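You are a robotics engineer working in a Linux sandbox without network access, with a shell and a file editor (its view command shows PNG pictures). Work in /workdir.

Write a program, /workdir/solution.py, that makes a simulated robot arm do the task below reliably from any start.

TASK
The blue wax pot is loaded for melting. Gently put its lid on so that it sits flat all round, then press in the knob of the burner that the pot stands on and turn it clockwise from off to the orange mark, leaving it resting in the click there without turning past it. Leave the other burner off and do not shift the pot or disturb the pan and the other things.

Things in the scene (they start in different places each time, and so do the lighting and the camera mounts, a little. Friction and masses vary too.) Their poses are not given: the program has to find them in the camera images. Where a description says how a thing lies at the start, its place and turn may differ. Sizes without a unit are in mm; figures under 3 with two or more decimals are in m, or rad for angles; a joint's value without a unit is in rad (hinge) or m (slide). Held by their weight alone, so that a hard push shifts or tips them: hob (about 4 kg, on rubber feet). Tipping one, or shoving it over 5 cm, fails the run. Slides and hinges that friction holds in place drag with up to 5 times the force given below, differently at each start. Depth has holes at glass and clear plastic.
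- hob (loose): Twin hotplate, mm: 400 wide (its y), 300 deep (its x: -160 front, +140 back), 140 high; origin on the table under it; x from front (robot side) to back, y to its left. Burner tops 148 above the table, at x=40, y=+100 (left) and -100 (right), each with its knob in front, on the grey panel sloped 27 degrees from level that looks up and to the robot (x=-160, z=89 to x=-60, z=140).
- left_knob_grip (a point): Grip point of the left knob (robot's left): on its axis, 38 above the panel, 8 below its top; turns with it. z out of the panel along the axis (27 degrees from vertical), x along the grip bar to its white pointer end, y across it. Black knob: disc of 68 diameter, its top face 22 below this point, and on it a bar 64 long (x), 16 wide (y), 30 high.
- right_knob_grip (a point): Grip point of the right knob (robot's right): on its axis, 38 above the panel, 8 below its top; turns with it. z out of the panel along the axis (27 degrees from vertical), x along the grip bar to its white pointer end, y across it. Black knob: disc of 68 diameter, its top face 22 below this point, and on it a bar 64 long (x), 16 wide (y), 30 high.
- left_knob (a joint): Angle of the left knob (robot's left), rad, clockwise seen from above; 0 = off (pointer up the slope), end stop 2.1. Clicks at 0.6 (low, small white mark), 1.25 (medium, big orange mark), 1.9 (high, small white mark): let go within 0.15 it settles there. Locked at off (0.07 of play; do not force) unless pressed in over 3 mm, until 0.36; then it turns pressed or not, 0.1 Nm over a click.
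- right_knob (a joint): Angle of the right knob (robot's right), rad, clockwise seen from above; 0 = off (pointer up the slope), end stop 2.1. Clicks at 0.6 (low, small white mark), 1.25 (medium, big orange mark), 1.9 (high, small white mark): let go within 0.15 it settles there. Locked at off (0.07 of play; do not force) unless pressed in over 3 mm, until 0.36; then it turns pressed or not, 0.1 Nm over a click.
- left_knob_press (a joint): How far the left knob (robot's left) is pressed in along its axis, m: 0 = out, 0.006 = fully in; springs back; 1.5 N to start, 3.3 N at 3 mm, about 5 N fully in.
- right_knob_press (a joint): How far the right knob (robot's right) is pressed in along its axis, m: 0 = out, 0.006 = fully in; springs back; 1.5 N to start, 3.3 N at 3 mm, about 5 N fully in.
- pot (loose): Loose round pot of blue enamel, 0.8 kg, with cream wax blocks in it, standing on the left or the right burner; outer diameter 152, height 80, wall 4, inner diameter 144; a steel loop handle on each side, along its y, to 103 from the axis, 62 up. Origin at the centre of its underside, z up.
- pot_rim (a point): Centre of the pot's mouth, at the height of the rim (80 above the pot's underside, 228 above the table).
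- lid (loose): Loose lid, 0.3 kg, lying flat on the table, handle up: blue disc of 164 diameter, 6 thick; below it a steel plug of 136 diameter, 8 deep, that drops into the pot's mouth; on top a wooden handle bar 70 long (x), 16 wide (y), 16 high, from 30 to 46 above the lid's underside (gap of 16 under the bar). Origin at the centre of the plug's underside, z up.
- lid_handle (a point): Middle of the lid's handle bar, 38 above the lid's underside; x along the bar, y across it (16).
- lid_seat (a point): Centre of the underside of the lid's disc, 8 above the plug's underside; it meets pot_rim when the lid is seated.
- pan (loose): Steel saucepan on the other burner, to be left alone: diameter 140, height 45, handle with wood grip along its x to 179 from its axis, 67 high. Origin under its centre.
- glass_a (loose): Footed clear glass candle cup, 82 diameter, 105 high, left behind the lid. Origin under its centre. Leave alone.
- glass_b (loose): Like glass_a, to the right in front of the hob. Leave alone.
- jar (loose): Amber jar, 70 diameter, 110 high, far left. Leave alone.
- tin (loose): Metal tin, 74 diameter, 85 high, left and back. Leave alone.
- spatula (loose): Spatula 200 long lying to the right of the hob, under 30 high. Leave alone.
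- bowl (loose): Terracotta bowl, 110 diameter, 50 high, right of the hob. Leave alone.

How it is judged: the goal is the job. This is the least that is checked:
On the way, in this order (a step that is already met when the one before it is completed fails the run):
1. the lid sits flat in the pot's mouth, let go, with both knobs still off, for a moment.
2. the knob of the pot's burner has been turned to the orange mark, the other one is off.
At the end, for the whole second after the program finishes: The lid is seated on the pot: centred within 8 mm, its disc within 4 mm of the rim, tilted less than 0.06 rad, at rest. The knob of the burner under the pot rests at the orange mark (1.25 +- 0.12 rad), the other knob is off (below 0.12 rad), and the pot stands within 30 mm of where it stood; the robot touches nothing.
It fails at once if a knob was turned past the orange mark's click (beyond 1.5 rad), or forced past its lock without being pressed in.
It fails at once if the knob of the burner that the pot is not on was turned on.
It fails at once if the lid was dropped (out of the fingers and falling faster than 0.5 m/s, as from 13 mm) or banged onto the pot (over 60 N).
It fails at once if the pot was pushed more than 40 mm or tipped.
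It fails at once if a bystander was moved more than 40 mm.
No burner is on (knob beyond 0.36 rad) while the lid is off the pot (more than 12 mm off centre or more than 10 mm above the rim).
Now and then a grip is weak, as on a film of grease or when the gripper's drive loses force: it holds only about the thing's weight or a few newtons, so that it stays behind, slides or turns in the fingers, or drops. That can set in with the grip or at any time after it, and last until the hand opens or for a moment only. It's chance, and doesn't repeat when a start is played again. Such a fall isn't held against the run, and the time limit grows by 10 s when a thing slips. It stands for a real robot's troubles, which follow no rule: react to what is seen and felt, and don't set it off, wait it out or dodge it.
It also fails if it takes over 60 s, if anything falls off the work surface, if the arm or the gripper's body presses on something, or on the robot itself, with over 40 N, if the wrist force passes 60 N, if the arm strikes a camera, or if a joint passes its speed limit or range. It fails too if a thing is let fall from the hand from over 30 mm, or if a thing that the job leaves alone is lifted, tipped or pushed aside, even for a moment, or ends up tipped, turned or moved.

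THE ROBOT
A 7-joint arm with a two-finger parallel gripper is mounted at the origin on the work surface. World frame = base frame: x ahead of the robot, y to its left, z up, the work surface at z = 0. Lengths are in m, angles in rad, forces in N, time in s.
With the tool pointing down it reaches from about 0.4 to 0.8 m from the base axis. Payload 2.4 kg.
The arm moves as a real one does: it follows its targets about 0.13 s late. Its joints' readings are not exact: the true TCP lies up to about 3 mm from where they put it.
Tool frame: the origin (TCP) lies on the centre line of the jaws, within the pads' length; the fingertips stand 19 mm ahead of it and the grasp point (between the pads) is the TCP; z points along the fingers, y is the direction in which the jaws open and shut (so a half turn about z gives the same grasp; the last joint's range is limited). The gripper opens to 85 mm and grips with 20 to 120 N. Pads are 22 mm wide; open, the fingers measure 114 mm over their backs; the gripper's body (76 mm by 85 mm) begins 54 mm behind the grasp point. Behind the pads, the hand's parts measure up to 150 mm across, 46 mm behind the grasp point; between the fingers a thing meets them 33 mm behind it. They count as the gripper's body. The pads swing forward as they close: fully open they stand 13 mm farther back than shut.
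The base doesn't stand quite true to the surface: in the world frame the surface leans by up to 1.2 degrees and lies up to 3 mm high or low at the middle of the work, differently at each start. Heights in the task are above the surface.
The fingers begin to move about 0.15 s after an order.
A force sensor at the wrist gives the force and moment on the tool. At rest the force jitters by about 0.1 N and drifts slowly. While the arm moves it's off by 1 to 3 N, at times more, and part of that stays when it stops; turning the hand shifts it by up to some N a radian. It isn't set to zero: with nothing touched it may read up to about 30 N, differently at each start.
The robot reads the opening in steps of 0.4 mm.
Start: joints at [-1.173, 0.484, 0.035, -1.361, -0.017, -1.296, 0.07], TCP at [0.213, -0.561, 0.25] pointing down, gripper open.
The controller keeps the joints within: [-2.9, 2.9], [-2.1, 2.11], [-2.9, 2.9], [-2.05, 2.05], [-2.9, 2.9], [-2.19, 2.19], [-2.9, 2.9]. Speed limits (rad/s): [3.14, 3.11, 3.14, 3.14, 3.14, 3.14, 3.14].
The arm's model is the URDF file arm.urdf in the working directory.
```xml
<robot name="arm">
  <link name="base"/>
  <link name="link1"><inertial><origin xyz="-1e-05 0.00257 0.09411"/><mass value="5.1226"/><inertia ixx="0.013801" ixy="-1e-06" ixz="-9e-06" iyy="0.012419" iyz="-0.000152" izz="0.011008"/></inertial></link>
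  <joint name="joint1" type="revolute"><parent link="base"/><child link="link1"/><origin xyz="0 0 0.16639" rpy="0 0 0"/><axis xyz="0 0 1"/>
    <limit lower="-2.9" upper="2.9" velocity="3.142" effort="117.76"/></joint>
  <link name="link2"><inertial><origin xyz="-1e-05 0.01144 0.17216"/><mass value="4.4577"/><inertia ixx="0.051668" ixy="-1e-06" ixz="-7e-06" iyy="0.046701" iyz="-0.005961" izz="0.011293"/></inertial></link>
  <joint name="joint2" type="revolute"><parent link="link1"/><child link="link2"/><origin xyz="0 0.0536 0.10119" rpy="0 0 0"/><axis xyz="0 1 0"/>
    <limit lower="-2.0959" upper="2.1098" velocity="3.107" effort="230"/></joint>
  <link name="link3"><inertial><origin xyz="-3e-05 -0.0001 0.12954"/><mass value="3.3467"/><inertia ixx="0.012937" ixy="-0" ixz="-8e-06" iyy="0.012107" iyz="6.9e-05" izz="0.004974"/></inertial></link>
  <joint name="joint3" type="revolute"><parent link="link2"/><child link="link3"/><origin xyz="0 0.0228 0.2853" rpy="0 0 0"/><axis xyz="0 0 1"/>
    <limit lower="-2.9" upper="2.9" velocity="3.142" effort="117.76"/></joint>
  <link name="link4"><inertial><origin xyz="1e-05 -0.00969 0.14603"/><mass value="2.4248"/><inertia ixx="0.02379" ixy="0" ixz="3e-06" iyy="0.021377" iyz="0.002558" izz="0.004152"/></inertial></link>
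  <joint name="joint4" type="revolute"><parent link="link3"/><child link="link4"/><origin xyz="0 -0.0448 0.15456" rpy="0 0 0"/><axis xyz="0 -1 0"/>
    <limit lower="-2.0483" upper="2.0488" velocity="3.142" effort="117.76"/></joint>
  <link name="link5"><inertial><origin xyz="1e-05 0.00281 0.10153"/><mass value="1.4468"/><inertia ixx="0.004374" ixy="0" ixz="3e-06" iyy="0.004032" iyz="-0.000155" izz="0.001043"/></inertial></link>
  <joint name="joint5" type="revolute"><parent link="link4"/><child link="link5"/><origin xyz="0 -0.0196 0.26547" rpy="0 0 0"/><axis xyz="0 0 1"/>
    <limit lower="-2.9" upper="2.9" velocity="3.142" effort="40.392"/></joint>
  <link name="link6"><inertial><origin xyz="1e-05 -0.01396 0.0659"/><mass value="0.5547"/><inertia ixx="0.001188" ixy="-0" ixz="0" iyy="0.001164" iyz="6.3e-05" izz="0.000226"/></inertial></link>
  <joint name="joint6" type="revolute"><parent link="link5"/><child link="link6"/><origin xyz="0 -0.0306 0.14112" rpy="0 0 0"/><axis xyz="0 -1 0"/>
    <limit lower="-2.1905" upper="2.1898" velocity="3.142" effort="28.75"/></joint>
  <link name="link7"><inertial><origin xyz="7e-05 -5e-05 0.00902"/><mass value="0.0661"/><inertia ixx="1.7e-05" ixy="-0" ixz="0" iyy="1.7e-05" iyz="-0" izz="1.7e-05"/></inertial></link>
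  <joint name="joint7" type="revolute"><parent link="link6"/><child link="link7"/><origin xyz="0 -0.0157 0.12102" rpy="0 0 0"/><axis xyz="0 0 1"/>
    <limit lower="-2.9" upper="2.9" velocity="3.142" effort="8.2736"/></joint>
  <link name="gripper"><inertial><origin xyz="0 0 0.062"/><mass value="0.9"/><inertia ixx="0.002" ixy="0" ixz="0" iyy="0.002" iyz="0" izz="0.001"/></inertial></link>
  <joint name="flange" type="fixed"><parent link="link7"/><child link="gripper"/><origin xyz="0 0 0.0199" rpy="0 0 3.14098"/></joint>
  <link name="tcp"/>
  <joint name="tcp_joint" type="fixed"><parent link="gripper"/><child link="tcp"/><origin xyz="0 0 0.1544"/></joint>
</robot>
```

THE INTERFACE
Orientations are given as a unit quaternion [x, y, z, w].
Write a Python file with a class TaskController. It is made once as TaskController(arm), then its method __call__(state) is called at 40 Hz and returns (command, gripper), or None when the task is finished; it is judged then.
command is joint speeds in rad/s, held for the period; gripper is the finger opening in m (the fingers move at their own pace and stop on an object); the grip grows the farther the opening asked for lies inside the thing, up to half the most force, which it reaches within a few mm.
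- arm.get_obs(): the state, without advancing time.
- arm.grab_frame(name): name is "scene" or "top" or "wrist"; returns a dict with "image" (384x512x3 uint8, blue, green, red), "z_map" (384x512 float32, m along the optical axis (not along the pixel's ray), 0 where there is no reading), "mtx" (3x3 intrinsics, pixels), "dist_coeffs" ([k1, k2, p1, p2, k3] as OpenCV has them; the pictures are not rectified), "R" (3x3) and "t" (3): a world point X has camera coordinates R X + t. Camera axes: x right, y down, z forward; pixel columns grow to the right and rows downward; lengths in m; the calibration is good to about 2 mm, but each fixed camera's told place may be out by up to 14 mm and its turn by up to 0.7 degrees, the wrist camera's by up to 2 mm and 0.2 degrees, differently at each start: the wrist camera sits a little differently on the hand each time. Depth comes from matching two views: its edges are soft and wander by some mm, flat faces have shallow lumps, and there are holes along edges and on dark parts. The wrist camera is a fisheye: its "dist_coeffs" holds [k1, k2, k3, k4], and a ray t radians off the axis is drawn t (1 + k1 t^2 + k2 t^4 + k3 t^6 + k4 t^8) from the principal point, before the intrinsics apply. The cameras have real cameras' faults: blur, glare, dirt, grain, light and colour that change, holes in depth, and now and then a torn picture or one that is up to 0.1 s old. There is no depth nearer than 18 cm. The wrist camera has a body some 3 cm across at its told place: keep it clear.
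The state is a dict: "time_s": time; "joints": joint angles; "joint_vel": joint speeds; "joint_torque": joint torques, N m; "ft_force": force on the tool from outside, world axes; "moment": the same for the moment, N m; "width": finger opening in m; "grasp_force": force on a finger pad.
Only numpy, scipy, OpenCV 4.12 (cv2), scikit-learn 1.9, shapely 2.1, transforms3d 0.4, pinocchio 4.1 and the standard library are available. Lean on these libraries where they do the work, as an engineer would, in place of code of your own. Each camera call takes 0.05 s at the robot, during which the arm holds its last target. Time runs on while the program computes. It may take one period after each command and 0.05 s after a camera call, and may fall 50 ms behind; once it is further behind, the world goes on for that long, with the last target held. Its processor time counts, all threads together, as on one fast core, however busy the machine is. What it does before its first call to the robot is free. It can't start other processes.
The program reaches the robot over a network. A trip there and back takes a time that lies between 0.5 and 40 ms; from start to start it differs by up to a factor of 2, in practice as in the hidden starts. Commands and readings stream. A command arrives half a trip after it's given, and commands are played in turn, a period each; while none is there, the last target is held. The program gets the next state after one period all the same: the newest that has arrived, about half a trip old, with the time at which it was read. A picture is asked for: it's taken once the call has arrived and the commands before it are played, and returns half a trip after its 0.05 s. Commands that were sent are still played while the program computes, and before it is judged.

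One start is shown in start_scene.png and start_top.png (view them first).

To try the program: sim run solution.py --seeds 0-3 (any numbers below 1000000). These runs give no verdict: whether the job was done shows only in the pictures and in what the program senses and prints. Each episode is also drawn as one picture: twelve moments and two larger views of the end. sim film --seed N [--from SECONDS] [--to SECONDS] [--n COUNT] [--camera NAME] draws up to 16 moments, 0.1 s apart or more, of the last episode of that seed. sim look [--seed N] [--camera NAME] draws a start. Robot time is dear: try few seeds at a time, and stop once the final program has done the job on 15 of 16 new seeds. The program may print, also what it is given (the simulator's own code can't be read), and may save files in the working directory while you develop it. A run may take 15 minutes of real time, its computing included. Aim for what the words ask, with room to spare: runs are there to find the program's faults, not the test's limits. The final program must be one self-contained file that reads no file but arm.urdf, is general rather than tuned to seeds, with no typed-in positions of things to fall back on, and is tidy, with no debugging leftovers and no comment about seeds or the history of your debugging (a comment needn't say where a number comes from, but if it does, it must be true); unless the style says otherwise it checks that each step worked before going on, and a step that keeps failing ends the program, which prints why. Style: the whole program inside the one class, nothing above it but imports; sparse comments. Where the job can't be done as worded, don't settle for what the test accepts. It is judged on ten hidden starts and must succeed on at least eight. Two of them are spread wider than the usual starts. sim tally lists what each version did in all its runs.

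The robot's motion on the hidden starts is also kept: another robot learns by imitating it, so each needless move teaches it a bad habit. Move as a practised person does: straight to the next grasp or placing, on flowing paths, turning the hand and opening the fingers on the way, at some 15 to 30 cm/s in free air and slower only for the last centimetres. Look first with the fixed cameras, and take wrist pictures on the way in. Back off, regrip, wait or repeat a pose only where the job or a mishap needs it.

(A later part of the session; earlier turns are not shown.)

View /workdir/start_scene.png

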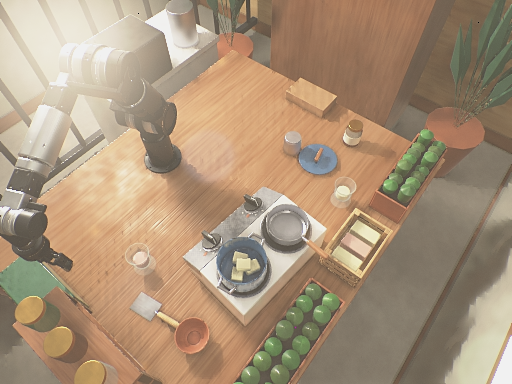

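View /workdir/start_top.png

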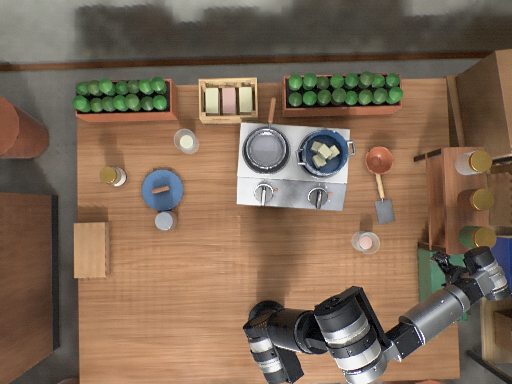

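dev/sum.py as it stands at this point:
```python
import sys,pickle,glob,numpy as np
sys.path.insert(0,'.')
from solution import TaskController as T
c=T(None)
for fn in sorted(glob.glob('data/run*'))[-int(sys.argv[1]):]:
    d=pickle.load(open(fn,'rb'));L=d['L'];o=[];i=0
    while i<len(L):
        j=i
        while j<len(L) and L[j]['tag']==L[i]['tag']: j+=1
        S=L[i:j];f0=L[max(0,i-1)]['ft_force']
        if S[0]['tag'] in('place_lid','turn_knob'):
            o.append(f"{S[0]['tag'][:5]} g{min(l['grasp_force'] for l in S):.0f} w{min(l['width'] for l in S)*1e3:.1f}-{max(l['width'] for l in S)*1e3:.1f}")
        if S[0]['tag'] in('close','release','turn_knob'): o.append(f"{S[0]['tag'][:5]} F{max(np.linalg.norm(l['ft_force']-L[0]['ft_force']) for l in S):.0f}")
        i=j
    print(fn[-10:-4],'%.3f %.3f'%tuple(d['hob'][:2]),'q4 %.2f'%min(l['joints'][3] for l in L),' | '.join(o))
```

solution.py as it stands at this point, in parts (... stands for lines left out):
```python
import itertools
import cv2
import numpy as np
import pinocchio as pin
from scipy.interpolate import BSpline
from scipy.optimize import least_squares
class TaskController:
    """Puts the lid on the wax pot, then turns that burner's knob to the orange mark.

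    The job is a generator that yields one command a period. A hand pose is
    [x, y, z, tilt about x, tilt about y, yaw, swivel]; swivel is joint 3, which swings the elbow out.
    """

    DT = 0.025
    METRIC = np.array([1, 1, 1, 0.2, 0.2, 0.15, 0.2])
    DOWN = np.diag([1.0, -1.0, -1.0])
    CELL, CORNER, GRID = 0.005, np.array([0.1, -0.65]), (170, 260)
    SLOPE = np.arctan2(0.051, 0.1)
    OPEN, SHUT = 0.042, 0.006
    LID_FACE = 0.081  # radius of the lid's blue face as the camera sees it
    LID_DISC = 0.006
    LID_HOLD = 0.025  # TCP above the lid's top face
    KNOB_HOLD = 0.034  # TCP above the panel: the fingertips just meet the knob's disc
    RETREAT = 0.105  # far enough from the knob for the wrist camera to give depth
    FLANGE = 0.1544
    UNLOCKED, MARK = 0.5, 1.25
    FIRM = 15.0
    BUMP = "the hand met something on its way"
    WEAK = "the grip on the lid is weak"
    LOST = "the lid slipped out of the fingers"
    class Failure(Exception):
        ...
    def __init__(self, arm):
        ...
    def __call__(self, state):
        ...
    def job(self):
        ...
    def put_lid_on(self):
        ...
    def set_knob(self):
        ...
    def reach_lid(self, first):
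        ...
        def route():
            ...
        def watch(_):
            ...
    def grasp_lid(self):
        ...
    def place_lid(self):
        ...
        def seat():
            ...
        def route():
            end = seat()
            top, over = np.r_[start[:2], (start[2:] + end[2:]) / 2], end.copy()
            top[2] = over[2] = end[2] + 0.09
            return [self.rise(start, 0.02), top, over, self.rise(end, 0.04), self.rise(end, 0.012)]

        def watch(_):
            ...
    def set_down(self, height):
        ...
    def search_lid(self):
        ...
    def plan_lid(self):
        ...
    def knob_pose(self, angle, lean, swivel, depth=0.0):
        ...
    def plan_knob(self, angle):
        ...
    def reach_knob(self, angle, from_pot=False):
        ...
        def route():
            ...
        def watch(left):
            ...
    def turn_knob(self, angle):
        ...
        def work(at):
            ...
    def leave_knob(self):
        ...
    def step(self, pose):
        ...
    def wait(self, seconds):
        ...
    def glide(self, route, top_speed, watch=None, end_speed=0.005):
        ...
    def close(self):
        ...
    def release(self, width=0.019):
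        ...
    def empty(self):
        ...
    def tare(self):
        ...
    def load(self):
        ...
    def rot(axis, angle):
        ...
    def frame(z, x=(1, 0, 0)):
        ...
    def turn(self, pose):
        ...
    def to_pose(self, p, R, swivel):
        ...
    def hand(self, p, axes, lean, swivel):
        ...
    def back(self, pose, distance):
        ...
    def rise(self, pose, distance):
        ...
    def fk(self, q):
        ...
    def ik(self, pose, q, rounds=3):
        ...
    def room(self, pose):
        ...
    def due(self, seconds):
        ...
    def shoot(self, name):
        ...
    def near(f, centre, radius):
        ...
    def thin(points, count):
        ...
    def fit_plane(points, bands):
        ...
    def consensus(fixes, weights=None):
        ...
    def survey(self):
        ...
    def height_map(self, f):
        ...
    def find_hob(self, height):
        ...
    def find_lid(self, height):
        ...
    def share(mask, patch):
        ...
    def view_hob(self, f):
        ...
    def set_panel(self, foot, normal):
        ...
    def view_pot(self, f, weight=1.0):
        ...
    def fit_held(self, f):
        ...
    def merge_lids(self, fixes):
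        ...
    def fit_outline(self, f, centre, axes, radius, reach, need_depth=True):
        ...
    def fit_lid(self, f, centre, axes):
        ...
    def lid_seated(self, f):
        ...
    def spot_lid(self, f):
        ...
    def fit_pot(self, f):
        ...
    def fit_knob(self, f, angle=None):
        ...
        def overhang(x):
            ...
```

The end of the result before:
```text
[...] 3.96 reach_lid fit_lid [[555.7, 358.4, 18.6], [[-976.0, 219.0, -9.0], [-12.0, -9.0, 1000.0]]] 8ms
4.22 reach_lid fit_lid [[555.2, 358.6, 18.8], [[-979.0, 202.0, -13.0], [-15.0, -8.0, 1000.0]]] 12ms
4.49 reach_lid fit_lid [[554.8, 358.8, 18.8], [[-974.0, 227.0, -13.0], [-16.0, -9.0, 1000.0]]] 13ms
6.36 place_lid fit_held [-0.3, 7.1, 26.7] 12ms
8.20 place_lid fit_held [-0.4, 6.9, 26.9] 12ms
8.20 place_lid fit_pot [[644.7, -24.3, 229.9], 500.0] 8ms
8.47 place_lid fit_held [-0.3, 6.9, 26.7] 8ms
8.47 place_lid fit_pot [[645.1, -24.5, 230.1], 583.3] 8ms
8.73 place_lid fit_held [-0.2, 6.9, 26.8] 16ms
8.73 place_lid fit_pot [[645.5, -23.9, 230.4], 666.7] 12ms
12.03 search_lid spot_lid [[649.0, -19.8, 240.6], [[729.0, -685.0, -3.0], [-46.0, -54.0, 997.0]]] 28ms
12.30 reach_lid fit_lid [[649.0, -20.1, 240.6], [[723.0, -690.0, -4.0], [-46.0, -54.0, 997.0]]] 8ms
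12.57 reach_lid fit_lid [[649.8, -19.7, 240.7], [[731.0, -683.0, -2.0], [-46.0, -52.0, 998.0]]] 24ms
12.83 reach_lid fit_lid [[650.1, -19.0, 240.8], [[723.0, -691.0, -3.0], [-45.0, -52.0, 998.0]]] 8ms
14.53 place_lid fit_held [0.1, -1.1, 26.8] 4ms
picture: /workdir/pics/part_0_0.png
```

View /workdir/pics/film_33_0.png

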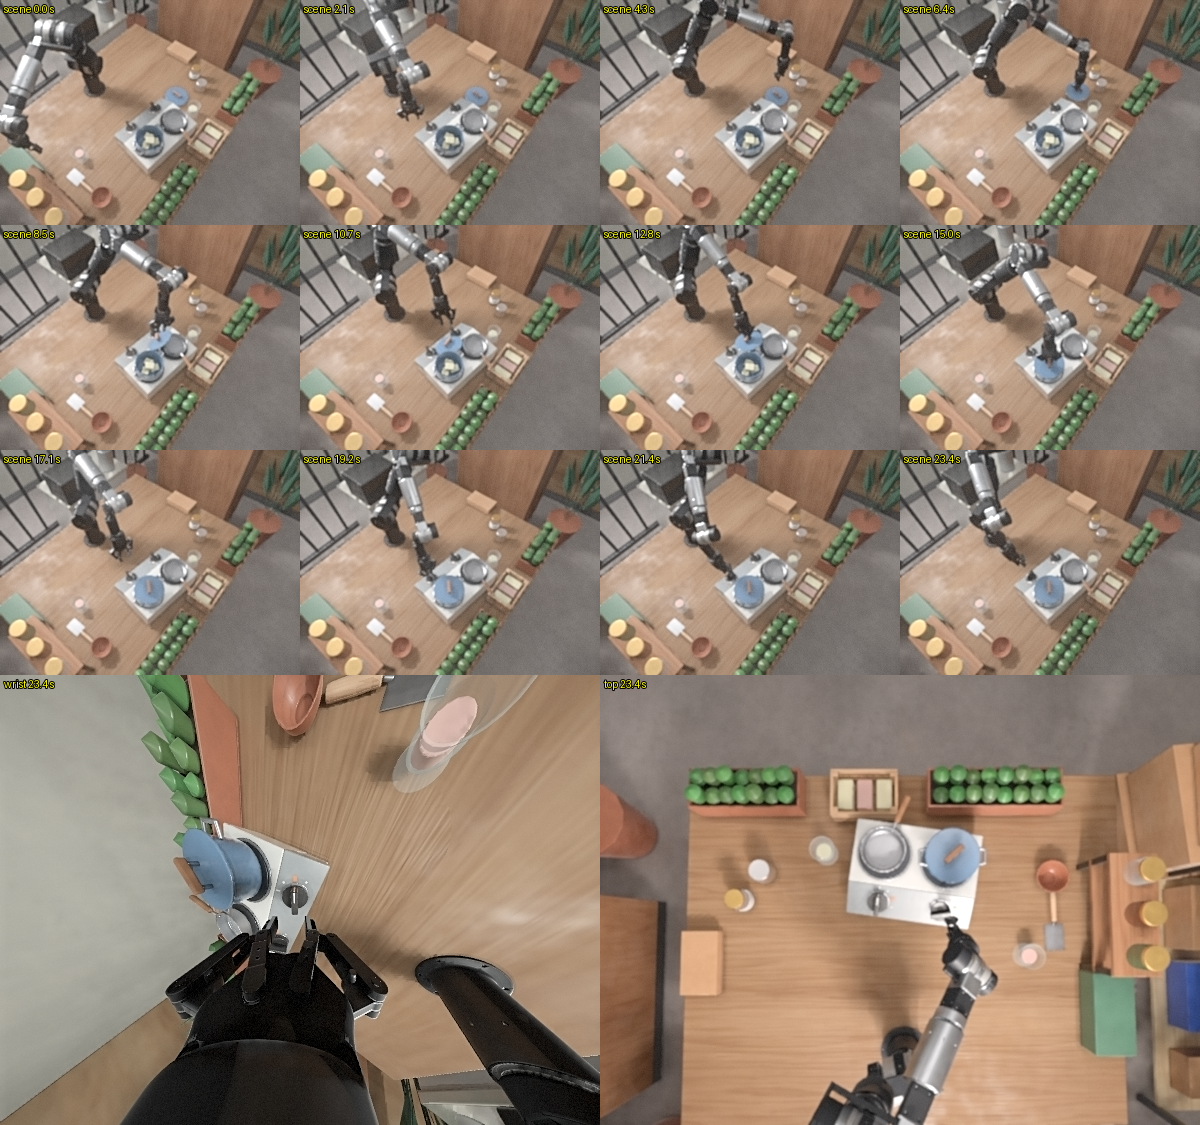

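```bash
cd /workdir; python - <<'E'
s=open('solution.py').read()
def rep(a,b):
    global s
    assert s.count(a)==1,(s.count(a),a)
    s=s.replace(a,b)
rep('''            return [self.rise(start, 0.02), top, over, self.rise(end, 0.04), self.rise(end, 0.012)]
''','''            way = [self.rise(start, 0.02), top, over, self.rise(end, 0.04), self.rise(end, 0.012)]
            if np.linalg.norm(ahead) < 0.06:  # taken off the pot, which may have been moved: uncover it
                way.insert(2, np.r_[over[:3] - 0.11 * self.turn(over)[:, 0], over[3:]])
            return way
''')
rep("[1, 1, 1, 0.2, 0.2, 0.15, 0.2])","[1, 1, 1, 0.2, 0.2, 0.2, 0.2])  # path length per m or rad")
open('solution.py','w').write(s)
E
python dev/mk.py 0 dev/injC.py; sim run dev/run.py --seeds 20-21 | cut -c1-150; python dev/sum.py 2; cat solution.py; awk 'length>125' solution.py
```

```text
seed 20: ran (23.82 s, 0.22 s of it while the program computed)
  peaks (forces smoothed over 0.04 s; joint_speed as a share of its limit): {'wrist_N': 14.84, 'joint_speed': 0.35}
  printed:
    inject 8.95 [640.7 -55.1 348.7]
    9.8 s: the lid slipped out of the fingers
    Done: the lid is seated and the knob rests at the orange mark.
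    /workdir/data/run1799216738.98.pkl 0.603_-0.218 lean/swivel 0.11000000000000001 -0.5
seed 21: ran (23.37 s, 0.42 s of it while the program computed)
  peaks (forces smoothed over 0.04 s; joint_speed as a share of its limit): {'wrist_N': 13.67, 'joint_speed': 0.25}
  printed:
    inject 8.6083 [607.6  87.9 350.3]
    9.5 s: the lid slipped out of the fingers
    Done: the lid is seated and the knob rests at the orange mark.
    /workdir/data/run1799216737.89.pkl 0.593_-0.068 lean/swivel 0.33000000000000007 -0.5
seed 20 drawn, picture: /workdir/pics/film_38_20.png
seed 21 drawn, picture: /workdir/pics/film_38_21.png
2 run
737.89 0.593 -0.068 q4 -2.00 close F16 | place g0 w11.5-20.0 | relea F1 | close F7 | place g60 w15.0-15.0 | relea F14 | close F1 | turn_ g63 w15.0-15.0 | turn_ F15 | relea F5
738.98 0.603 -0.218 q4 -2.00 close F17 | place g0 w11.5-20.0 | relea F1 | close F7 | place g60 w15.0-15.0 | relea F16 | close F6 | turn_ g63 w15.0-15.0 | turn_ F15 | relea F6
import itertools

import cv2
import numpy as np
import pinocchio as pin
from scipy.interpolate import BSpline
from scipy.optimize import least_squares


class TaskController:
    """Puts the lid on the wax pot, then turns that burner's knob to the orange mark.

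    The job is a generator that yields one command a period. A hand pose is
    [x, y, z, tilt about x, tilt about y, yaw, swivel]; swivel is joint 3, which swings the elbow out.
    """

    DT = 0.025
    METRIC = np.array([1, 1, 1, 0.2, 0.2, 0.2, 0.2])  # path length per m or rad
    DOWN = np.diag([1.0, -1.0, -1.0])
    CELL, CORNER, GRID = 0.005, np.array([0.1, -0.65]), (170, 260)
    SLOPE = np.arctan2(0.051, 0.1)
    OPEN, SHUT = 0.042, 0.006
    LID_FACE = 0.081  # radius of the lid's blue face as the camera sees it
    LID_DISC = 0.006
    LID_HOLD = 0.025  # TCP above the lid's top face
    KNOB_HOLD = 0.034  # TCP above the panel: the fingertips just meet the knob's disc
    RETREAT = 0.105  # far enough from the knob for the wrist camera to give depth
    FLANGE = 0.1544
    UNLOCKED, MARK = 0.5, 1.25
    FIRM = 15.0
    BUMP = "the hand met something on its way"
    WEAK = "the grip on the lid is weak"
    LOST = "the lid slipped out of the fingers"

    class Failure(Exception):
        pass

    def __init__(self, arm):
        cv2.setNumThreads(1)
        self.arm = arm
        self.model = pin.buildModelFromUrdf("arm.urdf")
        self.data = self.model.createData()
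        self.tcp = self.model.getFrameId("tcp")
        self.limit = self.model.upperPositionLimit - 0.015
        self.rays = {}
        self.grip = self.OPEN
        self.shot_at = -1.0
        self.knob_seen = False
        self.up = np.array([0.0, 0.0, 1.0])
        self.pot_fixes = []
        self.script = self.job()

    def __call__(self, state):
        self.state = state
        try:
            return next(self.script, None)
        except self.Failure as why:
            print("Stopped:", why)
            return None

    # The job

    def job(self):
        self.q = self.state["joints"].copy()
        p, R = self.fk(self.q)
        self.pose = self.to_pose(p, R, self.q[2])
        self.tare()
        self.survey()
        yield from self.put_lid_on()
        yield from self.set_knob()
        print("Done: the lid is seated and the knob rests at the orange mark.")

    def put_lid_on(self):
        trouble = None
        for attempt in range(5):
            if trouble == self.WEAK:
                trouble = (yield from self.grasp_lid()) or (yield from self.place_lid())
            elif attempt and (yield from self.search_lid()):
                trouble = None
            else:
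                trouble = (yield from self.reach_lid(not attempt)) or (yield from self.grasp_lid()) or (yield from self.place_lid())
            trouble = trouble or (yield from self.reach_knob(0.0, from_pot=True))
            if not trouble:
                return
            print(f"{self.state['time_s']:.1f} s: {trouble}")
        raise self.Failure(f"could not get the lid on and the hand to the knob: {trouble}")

    def set_knob(self):
        angle = 0.0
        for attempt in range(4):
            trouble = (yield from self.reach_knob(angle)) if attempt else None
            trouble = trouble or (yield from self.turn_knob(angle))
            angle = yield from self.leave_knob()
            if abs(angle - self.MARK) < 0.1:
                return
            trouble = trouble or f"the knob stands at {angle:.2f} rad"
            print(f"{self.state['time_s']:.1f} s: {trouble}")
        raise self.Failure(f"could not set the knob: {trouble}")

    # The lid

    def reach_lid(self, first):
        flip, lean, swivel = self.plan_lid()
        start, fixes, passes = self.pose, [], 0

        def route():
            centre, axes = self.lid
            hold = self.hand(centre + axes[:, 2] * self.LID_HOLD, axes @ self.rot(2, flip), lean, swivel)
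            over = self.back(hold, 0.12)
            over[2] = 0.33 if first else max(over[2], start[2] - 0.05)
            way = [over, self.back(hold, 0.07), hold]
            if first:  # an arc round the base, which also takes the camera over the hob
                bend = (start + hold) / 2
                way.insert(0, np.r_[bend[:2] * 0.52 / np.linalg.norm(bend[:2]), over[2], bend[3:]])
            return way

        def watch(_):
            nonlocal passes
            gap = np.linalg.norm(self.pose[:3] - self.lid[0])
            if first and passes < 2 and self.pose[1] > self.foot[1] - 0.03 and self.due(0.3):
                passes += 1
                self.view_hob(self.shoot("wrist"))
            elif 0.115 < gap < 0.29 and len(fixes) < 3 and self.due(0.2):
                fix = self.fit_lid(self.shoot("wrist"), *self.lid)
                if fix:
                    fixes.append(fix)
                    self.lid = self.merge_lids(fixes)
            elif first and gap < 0.11 and not fixes:
                return "the lid was not seen on the way in"

        return (yield from self.glide(route, 0.3, watch))

    def grasp_lid(self):
        if not (yield from self.close()):
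            return "the fingers got no firm hold of the lid's handle"
        R = self.turn(self.pose)
        self.held = R.T @ (self.lid[0] - self.pose[:3]), R.T @ self.lid[1]

    def place_lid(self):
        start, (grasped, tilt), views, slid = self.pose, self.held, 0, 0.0
        swivel = 0.8 * self.plan_knob(0.0)[1]
        # The camera is turned ahead, so that it sees the pot before the lid hides it.
        ahead = self.pot[:2] - start[:2]
        lead = np.clip(np.arctan2(ahead[1], ahead[0]) - self.yaw, -1.4, 1.4) * min(1, np.linalg.norm(ahead) / 0.15)
        yaw = np.clip(start[5], *sorted([self.yaw + lead / 2, self.yaw + lead]))

        def seat():
            R = self.frame(self.up, [np.cos(yaw), np.sin(yaw), 0]) @ self.frame(tilt[:, 2]).T
            return self.to_pose(self.pot + self.up * self.LID_DISC - R @ self.held[0], R, swivel)

        def route():
            end = seat()
            top, over = np.r_[start[:2], (start[2:] + end[2:]) / 2], end.copy()
            top[2] = over[2] = end[2] + 0.09
            way = [self.rise(start, 0.02), top, over, self.rise(end, 0.04), self.rise(end, 0.012)]
            if np.linalg.norm(ahead) < 0.06:  # taken off the pot, which may have been moved: uncover it
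                way.insert(2, np.r_[over[:3] - 0.11 * self.turn(over)[:, 0], over[3:]])
            return way

        def watch(_):
            nonlocal views, slid
            if self.empty():
                return self.LOST
            gap = np.linalg.norm(self.pot[:2] - self.pose[:2])
            pot_in_view = 0.04 < gap < 0.17 and self.pose[2] > self.pot[2] + 0.08
            if (pot_in_view and views < 4 and self.due(0.2)) or (not views and self.pose[2] > start[2] + 0.04):
                views += 1
                f = self.shoot("wrist")
                centre = self.fit_held(f)
                if centre is not None:
                    slid = centre[2] - grasped[2] - 0.002
                    self.held = np.r_[centre[:2], grasped[2] + (slid if slid > 0.003 else 0)], tilt
                if pot_in_view:
                    self.view_pot(f)
            lifting = np.linalg.norm(self.pose[:2] - start[:2]) < 0.02 and gap > 0.06
            if lifting and (slid > 0.006 or self.state["grasp_force"] < self.FIRM):
                return self.WEAK
            if gap < 0.03 and not self.pot_fixes:
                return "the pot was not seen from the wrist"

        trouble = yield from self.glide(route, 0.25, watch, end_speed=0.03)
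        rest = seat()
        if trouble == self.BUMP and np.linalg.norm(self.pose[:2] - rest[:2]) < 0.01 and self.pose[2] < rest[2] + 0.04:
            trouble = None
        if trouble and not self.empty():
            rest = self.rise(start, self.held[0][2] - grasped[2])
            if self.pose[2] > rest[2] + 0.015:
                way = [self.rise(rest, self.pose[2] - rest[2]), self.rise(rest, 0.012)]
                yield from self.glide(lambda: way, 0.2, lambda _: self.empty(), end_speed=0.03)
        yield from self.set_down(rest[2])
        if trouble and self.empty():
            trouble = self.LOST
        yield from self.release()
        if trouble == self.WEAK:
            yield from self.glide(lambda: [start], 0.1)
        return trouble

    def set_down(self, height):
        """Lowers the lid until it is felt to rest, at about the given height of the hand."""
        self.tare()
        while self.load() @ self.up < 4 and self.pose[2] > height - 0.005 and not self.empty():
            speed = np.clip(2 * (self.pose[2] - height + 0.002), 0.016, 0.03)
            yield from self.step(self.rise(self.pose, -speed * self.DT))

    def search_lid(self):
        """After a mishap, looks from nearby and then from farther off. True if the lid is seated on the pot."""
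        yield from self.release()
        self.pot_fixes = [(fix, 0.1 * weight) for fix, weight in self.pot_fixes[-1:]]
        close_by = self.rise(self.pose, np.clip(0.39 - self.pose[2], 0, max(0.09, 0.18 - self.pose[2])))
        close_by[:2] -= 0.04 * self.turn(close_by)[:2, 0] * (self.pose[2] > 0.24)
        spots = [close_by, np.r_[close_by[:2], 0.4, 0, 0, close_by[5:]]]
        spots += [np.r_[self.foot[0] - 0.03, self.hob[1] + side, 0.4, 0, 0, 0, -0.5] for side in (0.25, -0.1)]
        for spot in spots:
            way = [self.rise(self.pose, spot[2] - self.pose[2]), spot]
            yield from self.glide(lambda: way, 0.25)
            f = self.shoot("wrist")
            if self.lid_seated(f):
                return True
            lid = self.spot_lid(f)
            if lid:
                self.lid, self.cloud = lid, self.near(f, lid[0], 0.3)
                return False
        raise self.Failure("the lid is nowhere to be seen with its handle up")

    def plan_lid(self):
        """Which way round to take the handle, how far to lean along it and how far to swing the elbow."""
        centre, axes = self.lid
        grasp, options = centre + axes[:, 2] * self.LID_HOLD, []
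        for flip in (0, np.pi):
            for lean, swivel in itertools.product((0, -0.25, 0.25), np.linspace(self.pose[6], -1.5, 4)):
                pose = self.hand(grasp, axes @ self.rot(2, flip), lean, swivel)
                room = self.room(pose)
                if room > 0.03:
                    lens = self.cloud - grasp - self.turn(pose) @ self.lens
                    crowded = np.sum((np.hypot(lens[:, 0], lens[:, 1]) < 0.04) & (lens[:, 2] > -0.03)) > 5
                    effort = abs(pose[5] + 0.4) + 8 * abs(lean) + 0.3 * abs(swivel)
                    options.append((effort + 5 * max(0, 0.1 - room) + 10 * crowded, flip, lean, swivel))
                if room > 0.1:
                    break
        if not options or axes[2, 2] < np.cos(0.8):
            raise self.Failure("the lid lies where the hand cannot take it")
        return min(options)[1:]

    # The knob

    def knob_pose(self, angle, lean, swivel, depth=0.0):
        height = self.KNOB_HOLD + 0.008 * np.sin(lean) - depth
        return self.hand(self.foot + self.panel[:, 2] * height, self.panel @ self.rot(2, -angle), lean, swivel)

    def plan_knob(self, angle):
        """The least lean along the bar and swing of the elbow that keep the elbow off its limit through the turn."""
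        options = sorted(itertools.product(np.linspace(0, 0.55, 6), np.linspace(0, -1.5, 7)),
                         key=lambda option: (option[0] / 0.3) ** 2 + option[1] ** 2)
        rooms = []
        for option in options:
            begin, end = self.knob_pose(angle, *option), self.knob_pose(self.MARK, *option)
            room = self.room(end)
            if room > -0.02:
                room = min(room, self.room(begin), self.room(self.back(end, self.RETREAT)) + 0.03)
            rooms.append(room)
            if room > 0.04:
                break
        return options[np.argmax(rooms)]

    def reach_knob(self, angle, from_pot=False):
        self.lean, self.swivel = self.plan_knob(angle)
        start, fixes, seated, looks = self.pose, [], not from_pot, 0

        def route():
            hold = self.knob_pose(angle, self.lean, self.swivel)
            way = [self.back(hold, 0.06), hold]
            if not from_pot:
                return [self.back(hold, 0.09), *way]
            over = self.back(hold, 0.15)
            over[2] = max(start[2], self.pot[2] + 0.115)
            climb = over[2] - start[2]
            return [self.rise(start, min(0.03, climb)), self.rise(start, climb), over, *way]

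        def watch(left):
            nonlocal seated, looks
            gap = np.linalg.norm(self.pose[:3] - self.foot)
            if not seated:
                if np.linalg.norm(self.pose[:2] - self.pot[:2]) > 0.05 and self.due(0.12):
                    seated, looks = self.lid_seated(self.shoot("wrist")), looks + 1
                    if not seated and looks == 2:
                        return "the lid does not sit flat on the pot"
            elif 0.085 < gap < 0.2 and len(fixes) < 3 and self.due(0.2):
                fix = self.fit_knob(self.shoot("wrist"), angle)
                if fix:
                    fixes.append(fix)
                    feet, normals, _ = zip(*fixes)
                    self.set_panel(self.consensus(feet), np.mean(normals, 0))
            if left < 0.04 and not self.knob_seen:
                return "the knob was not seen from the wrist"

        return (yield from self.glide(route, 0.22, watch))

    def turn_knob(self, angle):
        axis, give, depth = self.panel[:, 2], np.zeros(3), 0.0

        def work(at):
< truncated lines 321-529 >
...or band in bands:
            keep = np.abs(A @ plane - points[:, 2]) < band
            if keep.sum() > 10:
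                plane = np.linalg.lstsq(A[keep], points[keep, 2], rcond=None)[0]
        return plane

    @staticmethod
    def consensus(fixes, weights=None):
        """Mean of the positions that agree with the most central one, the later on a tie."""
        fixes = np.array(fixes)
        weights = np.ones(len(fixes)) if weights is None else np.array(weights)
        apart = np.linalg.norm(fixes[:, None] - fixes, axis=2)
        agree = apart[np.argmin(apart.sum(1) - 1e-6 * np.arange(len(fixes)))] < 0.004
        return np.average(fixes[agree], axis=0, weights=weights[agree])

    # The first look, with the fixed cameras

    def survey(self):
        for camera in ("top", "scene", "top", "scene"):
            height, points = self.height_map(self.shoot(camera))
            hob_score, x, y, self.yaw = self.find_hob(height)
            lid = self.find_lid(height)
            self.hob, axes = np.array([x, y, 0]), self.rot(2, self.yaw)
            tall = (points[(points[:, 2] > 0.2) & (points[:, 2] < 0.25)] - self.hob) @ axes
            left, right = (np.sum(np.hypot(tall[:, 0] - 0.04, tall[:, 1] - side) < 0.09) for side in (0.1, -0.1))
            if hob_score > 0.55 and lid and max(left, right) > 2 * min(left, right) + 20:
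                break
        else:
            raise self.Failure("the hob, the pot and the lid were not all found by the fixed cameras")
        side = 0.1 if left > right else -0.1
        self.pot = self.hob + axes @ [0.04, side, 0.228]
        self.foot = self.hob + axes @ [-0.11, side, 0.1145]
        self.panel = axes @ self.rot(1, -self.SLOPE)
        self.lid, self.cloud = lid, points[np.linalg.norm(points - lid[0], axis=1) < 0.3]
        p, R = self.fk(self.state["joints"])
        f = self.shoot("wrist")
        self.lens, self.mount = R.T @ (f["eye"] - p), R.T @ f["R"].T

    def height_map(self, f):
        cells = np.round((f["xyz"][:, :2] - self.CORNER) / self.CELL).astype(int)
        keep = np.all((cells >= 0) & (cells < self.GRID), 1) & (f["xyz"][:, 2] > -0.06)
        points, cells = f["xyz"][keep].astype(float), cells[keep]
        table = self.fit_plane(points[points[:, 2] < 0.05][::7], (0.02, 0.01, 0.005, 0.005))
        points[:, 2] -= points[:, :2] @ table[:2] + table[2]
        height = np.full(self.GRID, -1, np.float32)
        np.maximum.at(height, tuple(cells.T), points[:, 2].astype(np.float32))
        return np.where(height < -0.5, cv2.medianBlur(height, 3), height), points

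    def find_hob(self, height):
        """Matches three bands of the sloped panel, the flat top and the table around them."""
        masks = [np.abs(height - z) < 0.009 for z in (0.098, 0.115, 0.132, 0.141)] + [height < 0.06]
        masks = [cv2.resize(m.astype(np.float32), None, fx=0.5, fy=0.5, interpolation=cv2.INTER_AREA) for m in masks]
        gx, gy = np.mgrid[-28:29, -28:29] * 2 * self.CELL
        best = (-1.0,)
        for yaw in np.arange(-0.8, 0.81, 0.08):
            x, y = gx * np.cos(yaw) + gy * np.sin(yaw), gy * np.cos(yaw) - gx * np.sin(yaw)
            out = np.maximum(np.abs(x + 0.01) - 0.15, np.abs(y) - 0.2)
            parts = [(out < 0) & (np.abs(x - mid) < 0.0167) for mid in (-0.1433, -0.11, -0.0767)]
            parts.append((out < 0) & (x > -0.06) & (np.hypot(x - 0.04, np.abs(y) - 0.1) > 0.095))
            parts.append((out > 0) & (out < 0.025) & (x < 0.06))
            score = sum(w * self.share(m, p) for m, p, w in zip(masks, parts, (0.15, 0.15, 0.15, 0.25, 0.3)))
            cell = np.array(np.unravel_index(score.argmax(), score.shape))
            best = max(best, (score.max(), *(self.CORNER + self.CELL * (2 * cell + 0.5)), yaw))
        return best

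    def find_lid(self, height):
        r = np.hypot(*np.mgrid[-20:21, -20:21]) * self.CELL
        flat, bar = np.abs(height - 0.014) < 0.006, (height > 0.026) & (height < 0.056)
        score = self.share(flat, (r > 0.045) & (r < 0.075)) - 0.5 * self.share(flat, (r > 0.088) & (r < 0.1))
        score += np.minimum(0.2, 0.5 * self.share(bar, r < 0.03))
        xy = self.CORNER + self.CELL * np.array(np.unravel_index(score.argmax(), score.shape))
        bar = self.CORNER + self.CELL * np.argwhere(bar)
        bar = bar[np.linalg.norm(bar - xy, axis=1) < 0.05]
        if score.max() < 0.55 or len(bar) < 8:
            return None
        return np.r_[xy, 0.014], self.frame(self.up, np.r_[np.linalg.eigh(np.cov(bar.T))[1][:, 1], 0])

    @staticmethod
    def share(mask, patch):
        return cv2.filter2D(mask.astype(np.float32), -1, (patch / patch.sum()).astype(np.float32), borderType=cv2.BORDER_CONSTANT)

    # Close looks, from the wrist

    def view_hob(self, f):
        low = self.near(f, np.r_[f["eye"][:2], 0], 0.35)
        low = self.thin(low[np.abs(low[:, 2]) < 0.025], 2000)
        if len(low) > 300:
            table = self.fit_plane(low, (0.012, 0.005, 0.003))
            self.up = self.frame(np.r_[-table[:2], 1])[:, 2]
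            self.pot[2] = self.pot[:2] @ table[:2] + table[2] + 0.228
        fix = self.fit_knob(f, 0.0)
        if fix:
            if not self.pot_fixes:
                self.pot[:2] += fix[0][:2] - self.foot[:2]
            self.set_panel(*fix[:2])
        self.view_pot(f, weight=0.2)

    def set_panel(self, foot, normal):
        self.foot, self.panel, self.knob_seen = foot, self.frame(normal, self.up), True

    def view_pot(self, f, weight=1.0):
        fix = self.fit_pot(f)
        if fix:
            self.pot_fixes.append((fix[0], fix[1] * weight))
            self.pot = self.consensus(*zip(*self.pot_fixes))

    def fit_held(self, f):
        """Where the lid's centre is in the hand. It is too near for depth, so its apparent size gives the distance."""
        centre, axes = self.held
        f = dict(f, R=self.mount.T, t=-self.mount.T @ self.lens)
        for reach in (0.024, 0.012, 0.006):
            edge, radius, seen = self.fit_outline(f, centre, axes, self.LID_FACE, reach, need_depth=False)
            centre = self.lens + (edge - self.lens) * self.LID_FACE / radius
        return centre if seen > 0.35 else None

    def merge_lids(self, fixes):
        along = np.mean([axes[:, 0] * np.sign(axes[:, 0] @ self.lid[1][:, 0]) for _, axes in fixes], 0)
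        normal = np.mean([axes[:, 2] for _, axes in fixes], 0)
        return self.consensus([centre for centre, _ in fixes]), self.frame(normal, along)

    def fit_outline(self, f, centre, axes, radius, reach, need_depth=True):
        """Fits a circle to where blue ends; returns its centre, its radius and the share of it that was seen."""
        turns = np.linspace(0, 2 * np.pi, 72, endpoint=False)
        out, radii = np.c_[np.cos(turns), np.sin(turns)], radius + np.arange(-reach, reach + 1e-4, 0.001)
        local = (centre + (out[:, None] * radii[:, None]) @ axes[:, :2].T) @ f["R"].T + f["t"]
        uv = f["lens"].projectPoints(local.reshape(-1, 1, 3), np.zeros(3), np.zeros(3), f["mtx"], f["dist_coeffs"])[0]
        uv = uv.reshape(len(out), -1, 2).astype(np.float32)
        bgr = cv2.GaussianBlur(cv2.remap(f["image"], uv, None, cv2.INTER_LINEAR).astype(np.float32), (7, 1), 1.3)
        blue = bgr[..., 0] - bgr[..., 2]
        drop = blue[:, :-2] - blue[:, 2:]
        keep = drop.max(1) > max(2.0, 0.4 * np.percentile(drop.max(1), 80))
        if need_depth:
            keep &= cv2.remap(f["z_map"], uv, None, cv2.INTER_NEAREST).max(1) > 0
        edge = (out * radii[drop.argmax(1) + 1, None])[keep]
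        if len(edge) < 15:
            return centre, radius, 0.0
        fit = least_squares(lambda c: np.linalg.norm(edge - c[:2], axis=1) - radius - c[2], np.zeros(3),
                            loss="cauchy", f_scale=0.001, x_scale=0.001, max_nfev=15)
        return centre + axes[:, :2] @ fit.x[:2], radius + fit.x[2], np.sum(np.abs(fit.fun) < 0.002) / len(out)

    def fit_lid(self, f, centre, axes):
        """The centre of the lid's top face and its axes (x along the handle), refined from a guess."""
        p = (self.near(f, centre, 0.12) - centre) @ axes
        r = np.hypot(p[:, 0], p[:, 1])
        face = p[(r < 0.07) & (np.abs(p[:, 2]) < 0.025)]
        if len(face) < 100:
            return None
        plane = self.fit_plane(self.thin(face, 1000), (0.01, 0.004, 0.002))
        above = p[:, 2] - p[:, :2] @ plane[:2] - plane[2]
        bar = p[(np.abs(above - 0.032) < 0.006) & (r < 0.075), :2]
        if len(bar):
            bar = bar[np.linalg.norm(bar - np.median(bar, 0), axis=1) < 0.045]
        if len(bar) < 20:
            return None
        xy, along = bar.mean(0), np.linalg.eigh(np.cov(bar.T))[1][:, 1]
        centre = centre + axes @ np.r_[xy, xy @ plane[:2] + plane[2]]
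        axes = axes @ self.frame(np.r_[-plane[:2], 1], np.r_[along * np.copysign(1, along[0]), 0])
        for reach in (0.02, 0.007):
            centre, radius, seen = self.fit_outline(f, centre, axes, self.LID_FACE, reach)
        return (centre, axes) if seen > 0.4 and abs(radius - self.LID_FACE) < 0.004 else None

    def lid_seated(self, f):
        """The lid can lie level at the height of the rim only with its plug in the mouth."""
        p = (self.near(f, self.pot, 0.08) - self.pot) @ self.frame(self.up)
        p = self.thin(p[np.abs(p[:, 2] - self.LID_DISC) < 0.02], 1000)
        if len(p) < 200:
            return False
        plane = self.fit_plane(p, (0.008, 0.003, 0.002))
        flat = np.abs(p[:, 2] - p[:, :2] @ plane[:2] - plane[2]) < 0.003
        return flat.mean() > 0.7 and np.hypot(*plane[:2]) < 0.028 and abs(plane[2] - self.LID_DISC) < 0.004

    def spot_lid(self, f):
        """Looks for the lid without a guess, however it leans, by trying the blue patches in turn."""
        bgr = cv2.blur(f["image"], (5, 5)).reshape(-1, 3)[f["valid"]].astype(float)
        blue = (bgr[:, 0] - bgr[:, 2]) / (bgr[:, 0] + bgr[:, 2] + 20)
        xyz = f["xyz"].astype(float)
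        in_pot = (np.linalg.norm(xyz[:, :2] - self.pot[:2], axis=1) < 0.085) & (xyz[:, 2] < self.pot[2] - 0.004)
        keep = (blue > 0.03) & ~in_pot & (xyz[:, 2] > -0.02) & (xyz[:, 2] < 0.32) & (np.linalg.norm(xyz - f["eye"], axis=1) < 0.7)
        xyz = xyz[keep][np.argsort(-blue[keep])]
        seeds = xyz
        for _ in range(12):
            if len(seeds) < 50:
                break
            guess = seeds[0]
            for _ in range(4):
                patch = xyz[np.linalg.norm(xyz - guess, axis=1) < 0.075]
                guess = patch.mean(0)
            seeds = seeds[np.linalg.norm(seeds - seeds[0], axis=1) > 0.06]
            if len(patch) < 50:
                continue
            normal = np.linalg.eigh(np.cov(patch.T))[1][:, 0]
            lid = self.fit_lid(f, guess, self.frame(normal * np.copysign(1, normal[2])))
            lid = lid and self.fit_lid(f, *lid)
            if lid:
                return lid

    def fit_pot(self, f):
        """The centre of the rim and the share of the wall that was seen."""
        axes = self.frame(self.up)
        p, eye = (self.near(f, self.pot, 0.17) - self.pot) @ axes, (f["eye"] - self.pot) @ axes
        wall = self.thin(p[(p[:, 2] > -0.045) & (p[:, 2] < 0.01)], 1200)
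        if len(wall) < 100:
            return None
        grid = np.mgrid[-8:9, -8:9].reshape(2, -1).T * 0.005
        votes = np.abs(np.linalg.norm(self.thin(wall, 300)[:, :2] - grid[:, None], axis=2) - 0.074) < 0.005
        xy = grid[votes.sum(1).argmax()]
        wall = wall[np.abs(np.linalg.norm(wall[:, :2] - xy, axis=1) - 0.074) < 0.009]
        if len(wall) < 80:
            return None
        top = p[(np.abs(p[:, 2] + 0.088) < 0.008) & (np.linalg.norm(p[:, :2] - xy, axis=1) > 0.105), 2]
        rim = np.median(top) + 0.088 if len(top) > 100 else 0.0
        outer = np.einsum("ij,ij->i", wall[:, :2] - xy, eye[:2] - wall[:, :2]) > 0
        radii = np.where(wall[:, 2] > rim - 0.003, 0.074, np.where(outer, 0.076, 0.072))
        fit = least_squares(lambda c: np.linalg.norm(wall[:, :2] - c, axis=1) - radii, xy,
                            loss="cauchy", f_scale=0.0015, x_scale=0.001, max_nfev=12)
        spokes = wall[np.abs(fit.fun) < 0.003, :2] - fit.x
        cover = len(np.unique(np.arctan2(spokes[:, 1], spokes[:, 0]) // (np.pi / 12))) / 24
        if cover < 0.3:
            return None
        centre = self.pot + axes @ np.r_[fit.x, rim]
        edge, radius, seen = self.fit_outline(f, centre, axes, 0.076, 0.006)
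        if seen > 0.5 and abs(radius - 0.076) < 0.002:
            centre = (centre + edge) / 2
        return centre, cover

    def fit_knob(self, f, angle=None):
        """Where the knob's axis meets the panel, the panel's normal and the knob's angle."""
        p = (self.near(f, self.foot, 0.13) - self.foot) @ self.panel
        panel = p[(np.abs(p[:, 0]) < 0.04) & (np.abs(p[:, 1]) < 0.1) & (np.abs(p[:, 1]) > 0.04) & (np.abs(p[:, 2]) < 0.025)]
        if len(panel) < 100:
            return None
        plane = self.fit_plane(self.thin(panel, 800), (0.01, 0.004, 0.002))
        above = p[:, 2] - p[:, :2] @ plane[:2] - plane[2]
        bar = p[(above > 0.036) & (above < 0.052) & (np.hypot(p[:, 0], p[:, 1]) < 0.065), :2]
        if len(bar) < 40:
            return None
        bar, xy = self.thin(bar, 400), np.median(bar, 0)
        disc = self.thin(p[(np.abs(above - 0.016) < 0.005) & (np.linalg.norm(p[:, :2] - xy, axis=1) < 0.05), :2], 600)
        if angle is None:
            along = np.linalg.eigh(np.cov(bar.T))[1][:, 1]
            angle = (0.5 - np.arctan2(along[1], along[0])) % np.pi - 0.5

        def overhang(x):
            cos, sin = np.cos(x[2]), np.sin(x[2])
            beyond = np.abs((bar - x[:2]) @ [[cos, sin], [-sin, cos]]) - [0.029, 0.005]
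            return np.maximum(0, np.r_[beyond.ravel(), np.linalg.norm(disc - x[:2], axis=1) - 0.031])

        fit = least_squares(overhang, np.r_[xy, angle], loss="soft_l1", f_scale=0.003, x_scale=[0.001, 0.001, 0.03], max_nfev=12)
        if len(disc) < 60 or np.mean(fit.fun > 0.006) > 0.05:
            return None
        x = fit.x
        return self.foot + self.panel @ np.r_[x[:2], x[:2] @ plane[:2] + plane[2]], self.panel @ np.r_[-plane[:2], 1], x[2]
                trouble = (yield from self.reach_lid(not attempt)) or (yield from self.grasp_lid()) or (yield from self.place_lid())
            moment = self.state["moment"] - self.rest_moment - np.cross(self.FLANGE * self.turn(self.pose)[:, 2], self.load())
        guess = [bearing - 0.6 * swivel, 0.5 - 0.3 * swivel, swivel, -1.7, -0.8 * swivel, -1.0, bearing - pose[5] + 0.4 * swivel]
        return cv2.filter2D(mask.astype(np.float32), -1, (patch / patch.sum()).astype(np.float32), borderType=cv2.BORDER_CONSTANT)
        keep = (blue > 0.03) & ~in_pot & (xyz[:, 2] > -0.02) & (xyz[:, 2] < 0.32) & (np.linalg.norm(xyz - f["eye"], axis=1) < 0.7)
        fit = least_squares(overhang, np.r_[xy, angle], loss="soft_l1", f_scale=0.003, x_scale=[0.001, 0.001, 0.03], max_nfev=12)
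```

```bash
cd /workdir; python - <<'E'
s=open('solution.py').read()
def rep(a,b):
    global s
    assert s.count(a)==1,(s.count(a),a)
    s=s.replace(a,b)
rep('''keep the elbow off its limit through the turn."""''','''keep the elbow off its limit through the turn.

        Also returns the room left to the limit. Much lean brings the camera close to the lid, so it comes last.
        """''')
rep("(option[0] / 0.3) ** 2 + option[1] ** 2","(option[0] / 0.3) ** 3 + option[1] ** 2")
rep("if room > 0.04:","if room > 0.025:")
rep("self.RETREAT)) + 0.03)","self.RETREAT)) + 0.02)")
rep("        return options[np.argmax(rooms)]","        return *options[np.argmax(rooms)], max(rooms)")
rep('''        self.lean, self.swivel = self.plan_knob(angle)
''','''        self.lean, self.swivel, room = self.plan_knob(angle)
        if room < -0.02:
            raise self.Failure("the knob is too near the base for the arm to turn it")
''')
rep('''                trouble = (yield from self.reach_lid(not attempt)) or (yield from self.grasp_lid()) or (yield from self.place_lid())
''','''                trouble = yield from self.reach_lid(first=not attempt)
                trouble = trouble or (yield from self.grasp_lid()) or (yield from self.place_lid())
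''')
rep('''            moment = self.state["moment"] - self.rest_moment - np.cross(self.FLANGE * self.turn(self.pose)[:, 2], self.load())
''','''            lever = self.FLANGE * self.turn(self.pose)[:, 2]
            moment = self.state["moment"] - self.rest_moment - np.cross(lever, self.load())
''')
rep('''        guess = [bearing - 0.6 * swivel, 0.5 - 0.3 * swivel, swivel, -1.7, -0.8 * swivel, -1.0, bearing - pose[5] + 0.4 * swivel]
        q = self.ik(pose, np.array(guess), rounds=7)''','''        upright = np.array([bearing, 0.5, 0, -1.7, 0, -1.0, bearing - pose[5]])
        q = self.ik(pose, upright + swivel * np.array([-0.6, -0.3, 1, 0, -0.8, 0, 0.4]), rounds=7)''')
rep('''        return cv2.filter2D(mask.astype(np.float32), -1, (patch / patch.sum()).astype(np.float32), borderType=cv2.BORDER_CONSTANT)''','''        kernel = (patch / patch.sum()).astype(np.float32)
        return cv2.filter2D(mask.astype(np.float32), -1, kernel, borderType=cv2.BORDER_CONSTANT)''')
rep('''        keep = (blue > 0.03) & ~in_pot & (xyz[:, 2] > -0.02) & (xyz[:, 2] < 0.32) & (np.linalg.norm(xyz - f["eye"], axis=1) < 0.7)
''','''        nearby = (xyz[:, 2] > -0.02) & (xyz[:, 2] < 0.32) & (np.linalg.norm(xyz - f["eye"], axis=1) < 0.7)
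        keep = (blue > 0.03) & nearby & ~in_pot
''')
rep('''f_scale=0.003, x_scale=[0.001, 0.001, 0.03], max_nfev=12)''','''f_scale=0.003,
                            x_scale=[0.001, 0.001, 0.03], max_nfev=12)''')
s=s.replace("seeds","untried")
rep("    FLANGE = 0.1544\n","    FLANGE = 0.1544  # from the flange to the TCP\n")
rep("    FIRM = 15.0\n","    FIRM = 15.0  # least pad force of a sound grip\n")
open('solution.py','w').write(s)
E
cat > dev/t5.py <<'E'
import sys,numpy as np,time
sys.path.insert(0,'.')
from solution import TaskController as T
c=T(None)
for yaw in(-.25,0,.25):
  for fx in(.39,.405,.42,.44,.55):
    o=[]
    for fy in(-.35,-.15,-.05,.05,.12,.2):
        c.foot=np.array([fx,fy,.1145]);c.panel=c.rot(2,yaw)@c.rot(1,-c.SLOPE);t=time.time();r=c.plan_knob(0);o.append('%.2f %5.2f %+.3f'%r+' %2dms'%((time.time()-t)*1e3))
    print(yaw,fx,' | '.join(o))
c.pose=np.r_[0,0,0,0,0,0,.035];c.cloud=np.zeros((1,3));c.lens=np.array([.08,.014,-.123])
for xy in((.3,.27),(.35,.25),(.33,.5),(.65,.45),(.62,.52)):
    o=[]
    for a in(0,.8,1.57,2.3):
        c.lid=np.r_[xy,.014],c.rot(2,a);o.append(np.round(c.plan_lid(),2).tolist())
    print(xy,o)
E
OMP_NUM_THREADS=1 python dev/t5.py
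```

```text
-0.25 0.39 0.11  0.00 +0.040  3ms | 0.33 -1.50 +0.025 27ms | 0.55 -1.50 -0.018 34ms | 0.55 -1.50 -0.112 25ms | 0.00 -1.50 -0.080 33ms | 0.00 -1.50 +0.037 25ms
-0.25 0.405 0.11  0.00 +0.064 48ms | 0.33 -1.00 +0.025 53ms | 0.55 -1.50 +0.014 26ms | 0.55 -1.50 -0.078 23ms | 0.00 -1.50 -0.048 26ms | 0.00 -1.25 +0.029 13ms
-0.25 0.42 0.00  0.00 +0.033  2ms | 0.22 -1.25 +0.026 21ms | 0.55 -1.25 +0.041 32ms | 0.55 -1.50 -0.043 26ms | 0.00 -1.50 -0.022 28ms | 0.00 -1.25 +0.061 16ms
-0.25 0.44 0.00  0.00 +0.066  1ms | 0.22 -1.00 +0.046 11ms | 0.44 -1.25 +0.043 24ms | 0.55 -1.50 +0.004 34ms | 0.00 -1.50 +0.027 16ms | 0.00 -1.00 +0.044  8ms
-0.25 0.55 0.00  0.00 +0.271  1ms | 0.11  0.00 +0.052  2ms | 0.11 -0.25 +0.031  3ms | 0.00 -0.50 +0.038  4ms | 0.00 -0.50 +0.082  5ms | 0.00  0.00 +0.049  1ms
0 0.39 0.00  0.00 +0.065  1ms | 0.33 -0.75 +0.031 14ms | 0.44 -1.50 +0.028 29ms | 0.55 -1.50 -0.020 27ms | 0.55 -1.50 -0.052 21ms | 0.00 -1.50 -0.024 22ms
0 0.405 0.00  0.00 +0.088  2ms | 0.22 -1.00 +0.041 18ms | 0.44 -1.00 +0.032 23ms | 0.55 -1.50 +0.015 29ms | 0.55 -1.50 -0.016 24ms | 0.00 -1.50 -0.001 36ms
0 0.42 0.00  0.00 +0.111  2ms | 0.22 -0.75 +0.032  9ms | 0.33 -1.25 +0.030 20ms | 0.55 -1.00 +0.027 31ms | 0.55 -1.50 +0.020 36ms | 0.00 -1.50 +0.035 21ms
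0 0.44 0.00  0.00 +0.143  1ms | 0.22 -0.50 +0.031 17ms | 0.33 -1.00 +0.054 18ms | 0.44 -1.00 +0.031 24ms | 0.44 -1.25 +0.034 29ms | 0.00 -1.50 +0.075 18ms
0 0.55 0.00  0.00 +0.354  1ms | 0.00  0.00 +0.043  1ms | 0.11 -0.25 +0.083  3ms | 0.11 -0.25 +0.044  3ms | 0.11 -0.25 +0.050  4ms | 0.00 -0.25 +0.063  3ms
0.25 0.39 0.00  0.00 +0.155  2ms | 0.22 -1.00 +0.043 31ms | 0.33 -1.25 +0.047 17ms | 0.44 -1.50 +0.026 24ms | 0.55 -1.25 +0.040 26ms | 0.55 -1.25 +0.040 25ms
0.25 0.405 0.00  0.00 +0.178  1ms | 0.22 -0.75 +0.036  8ms | 0.33 -1.00 +0.050 31ms | 0.44 -1.00 +0.034 21ms | 0.44 -1.25 +0.028 20ms | 0.44 -1.25 +0.041 25ms
0.25 0.42 0.00  0.00 +0.201  1ms | 0.22 -0.75 +0.071 11ms | 0.33 -0.75 +0.044 28ms | 0.33 -1.25 +0.034 15ms | 0.33 -1.50 +0.026 16ms | 0.22 -1.50 +0.027 24ms
0.25 0.44 0.00  0.00 +0.234  1ms | 0.11 -0.75 +0.063  9ms | 0.22 -0.75 +0.026  7ms | 0.33 -0.75 +0.029 16ms | 0.22 -1.25 +0.026 13ms | 0.33 -0.75 +0.039 15ms
0.25 0.55 0.00  0.00 +0.447  1ms | 0.00  0.00 +0.114  1ms | 0.11  0.00 +0.081  2ms | 0.11  0.00 +0.042  1ms | 0.11  0.00 +0.038  1ms | 0.11  0.00 +0.065  2ms
(0.3, 0.27) [[0.0, 0.0, -0.99], [0.0, 0.0, -0.99], [3.14, 0.0, -0.99], [3.14, 0.0, -0.99]]
(0.35, 0.25) [[0.0, 0.0, -0.48], [0.0, 0.0, -0.48], [3.14, 0.0, -0.48], [3.14, 0.0, -0.48]]
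(0.33, 0.5) [[0.0, 0.0, 0.04], [0.0, 0.0, 0.04], [3.14, 0.0, 0.04], [3.14, 0.0, 0.04]]
(0.65, 0.45) [[0.0, 0.0, 0.04], [0.0, 0.0, 0.04], [3.14, 0.0, 0.04], [3.14, 0.0, 0.04]]
(0.62, 0.52) [[0.0, 0.0, 0.04], [0.0, 0.0, 0.04], [3.14, 0.0, 0.04], [3.14, 0.0, 0.04]]
```

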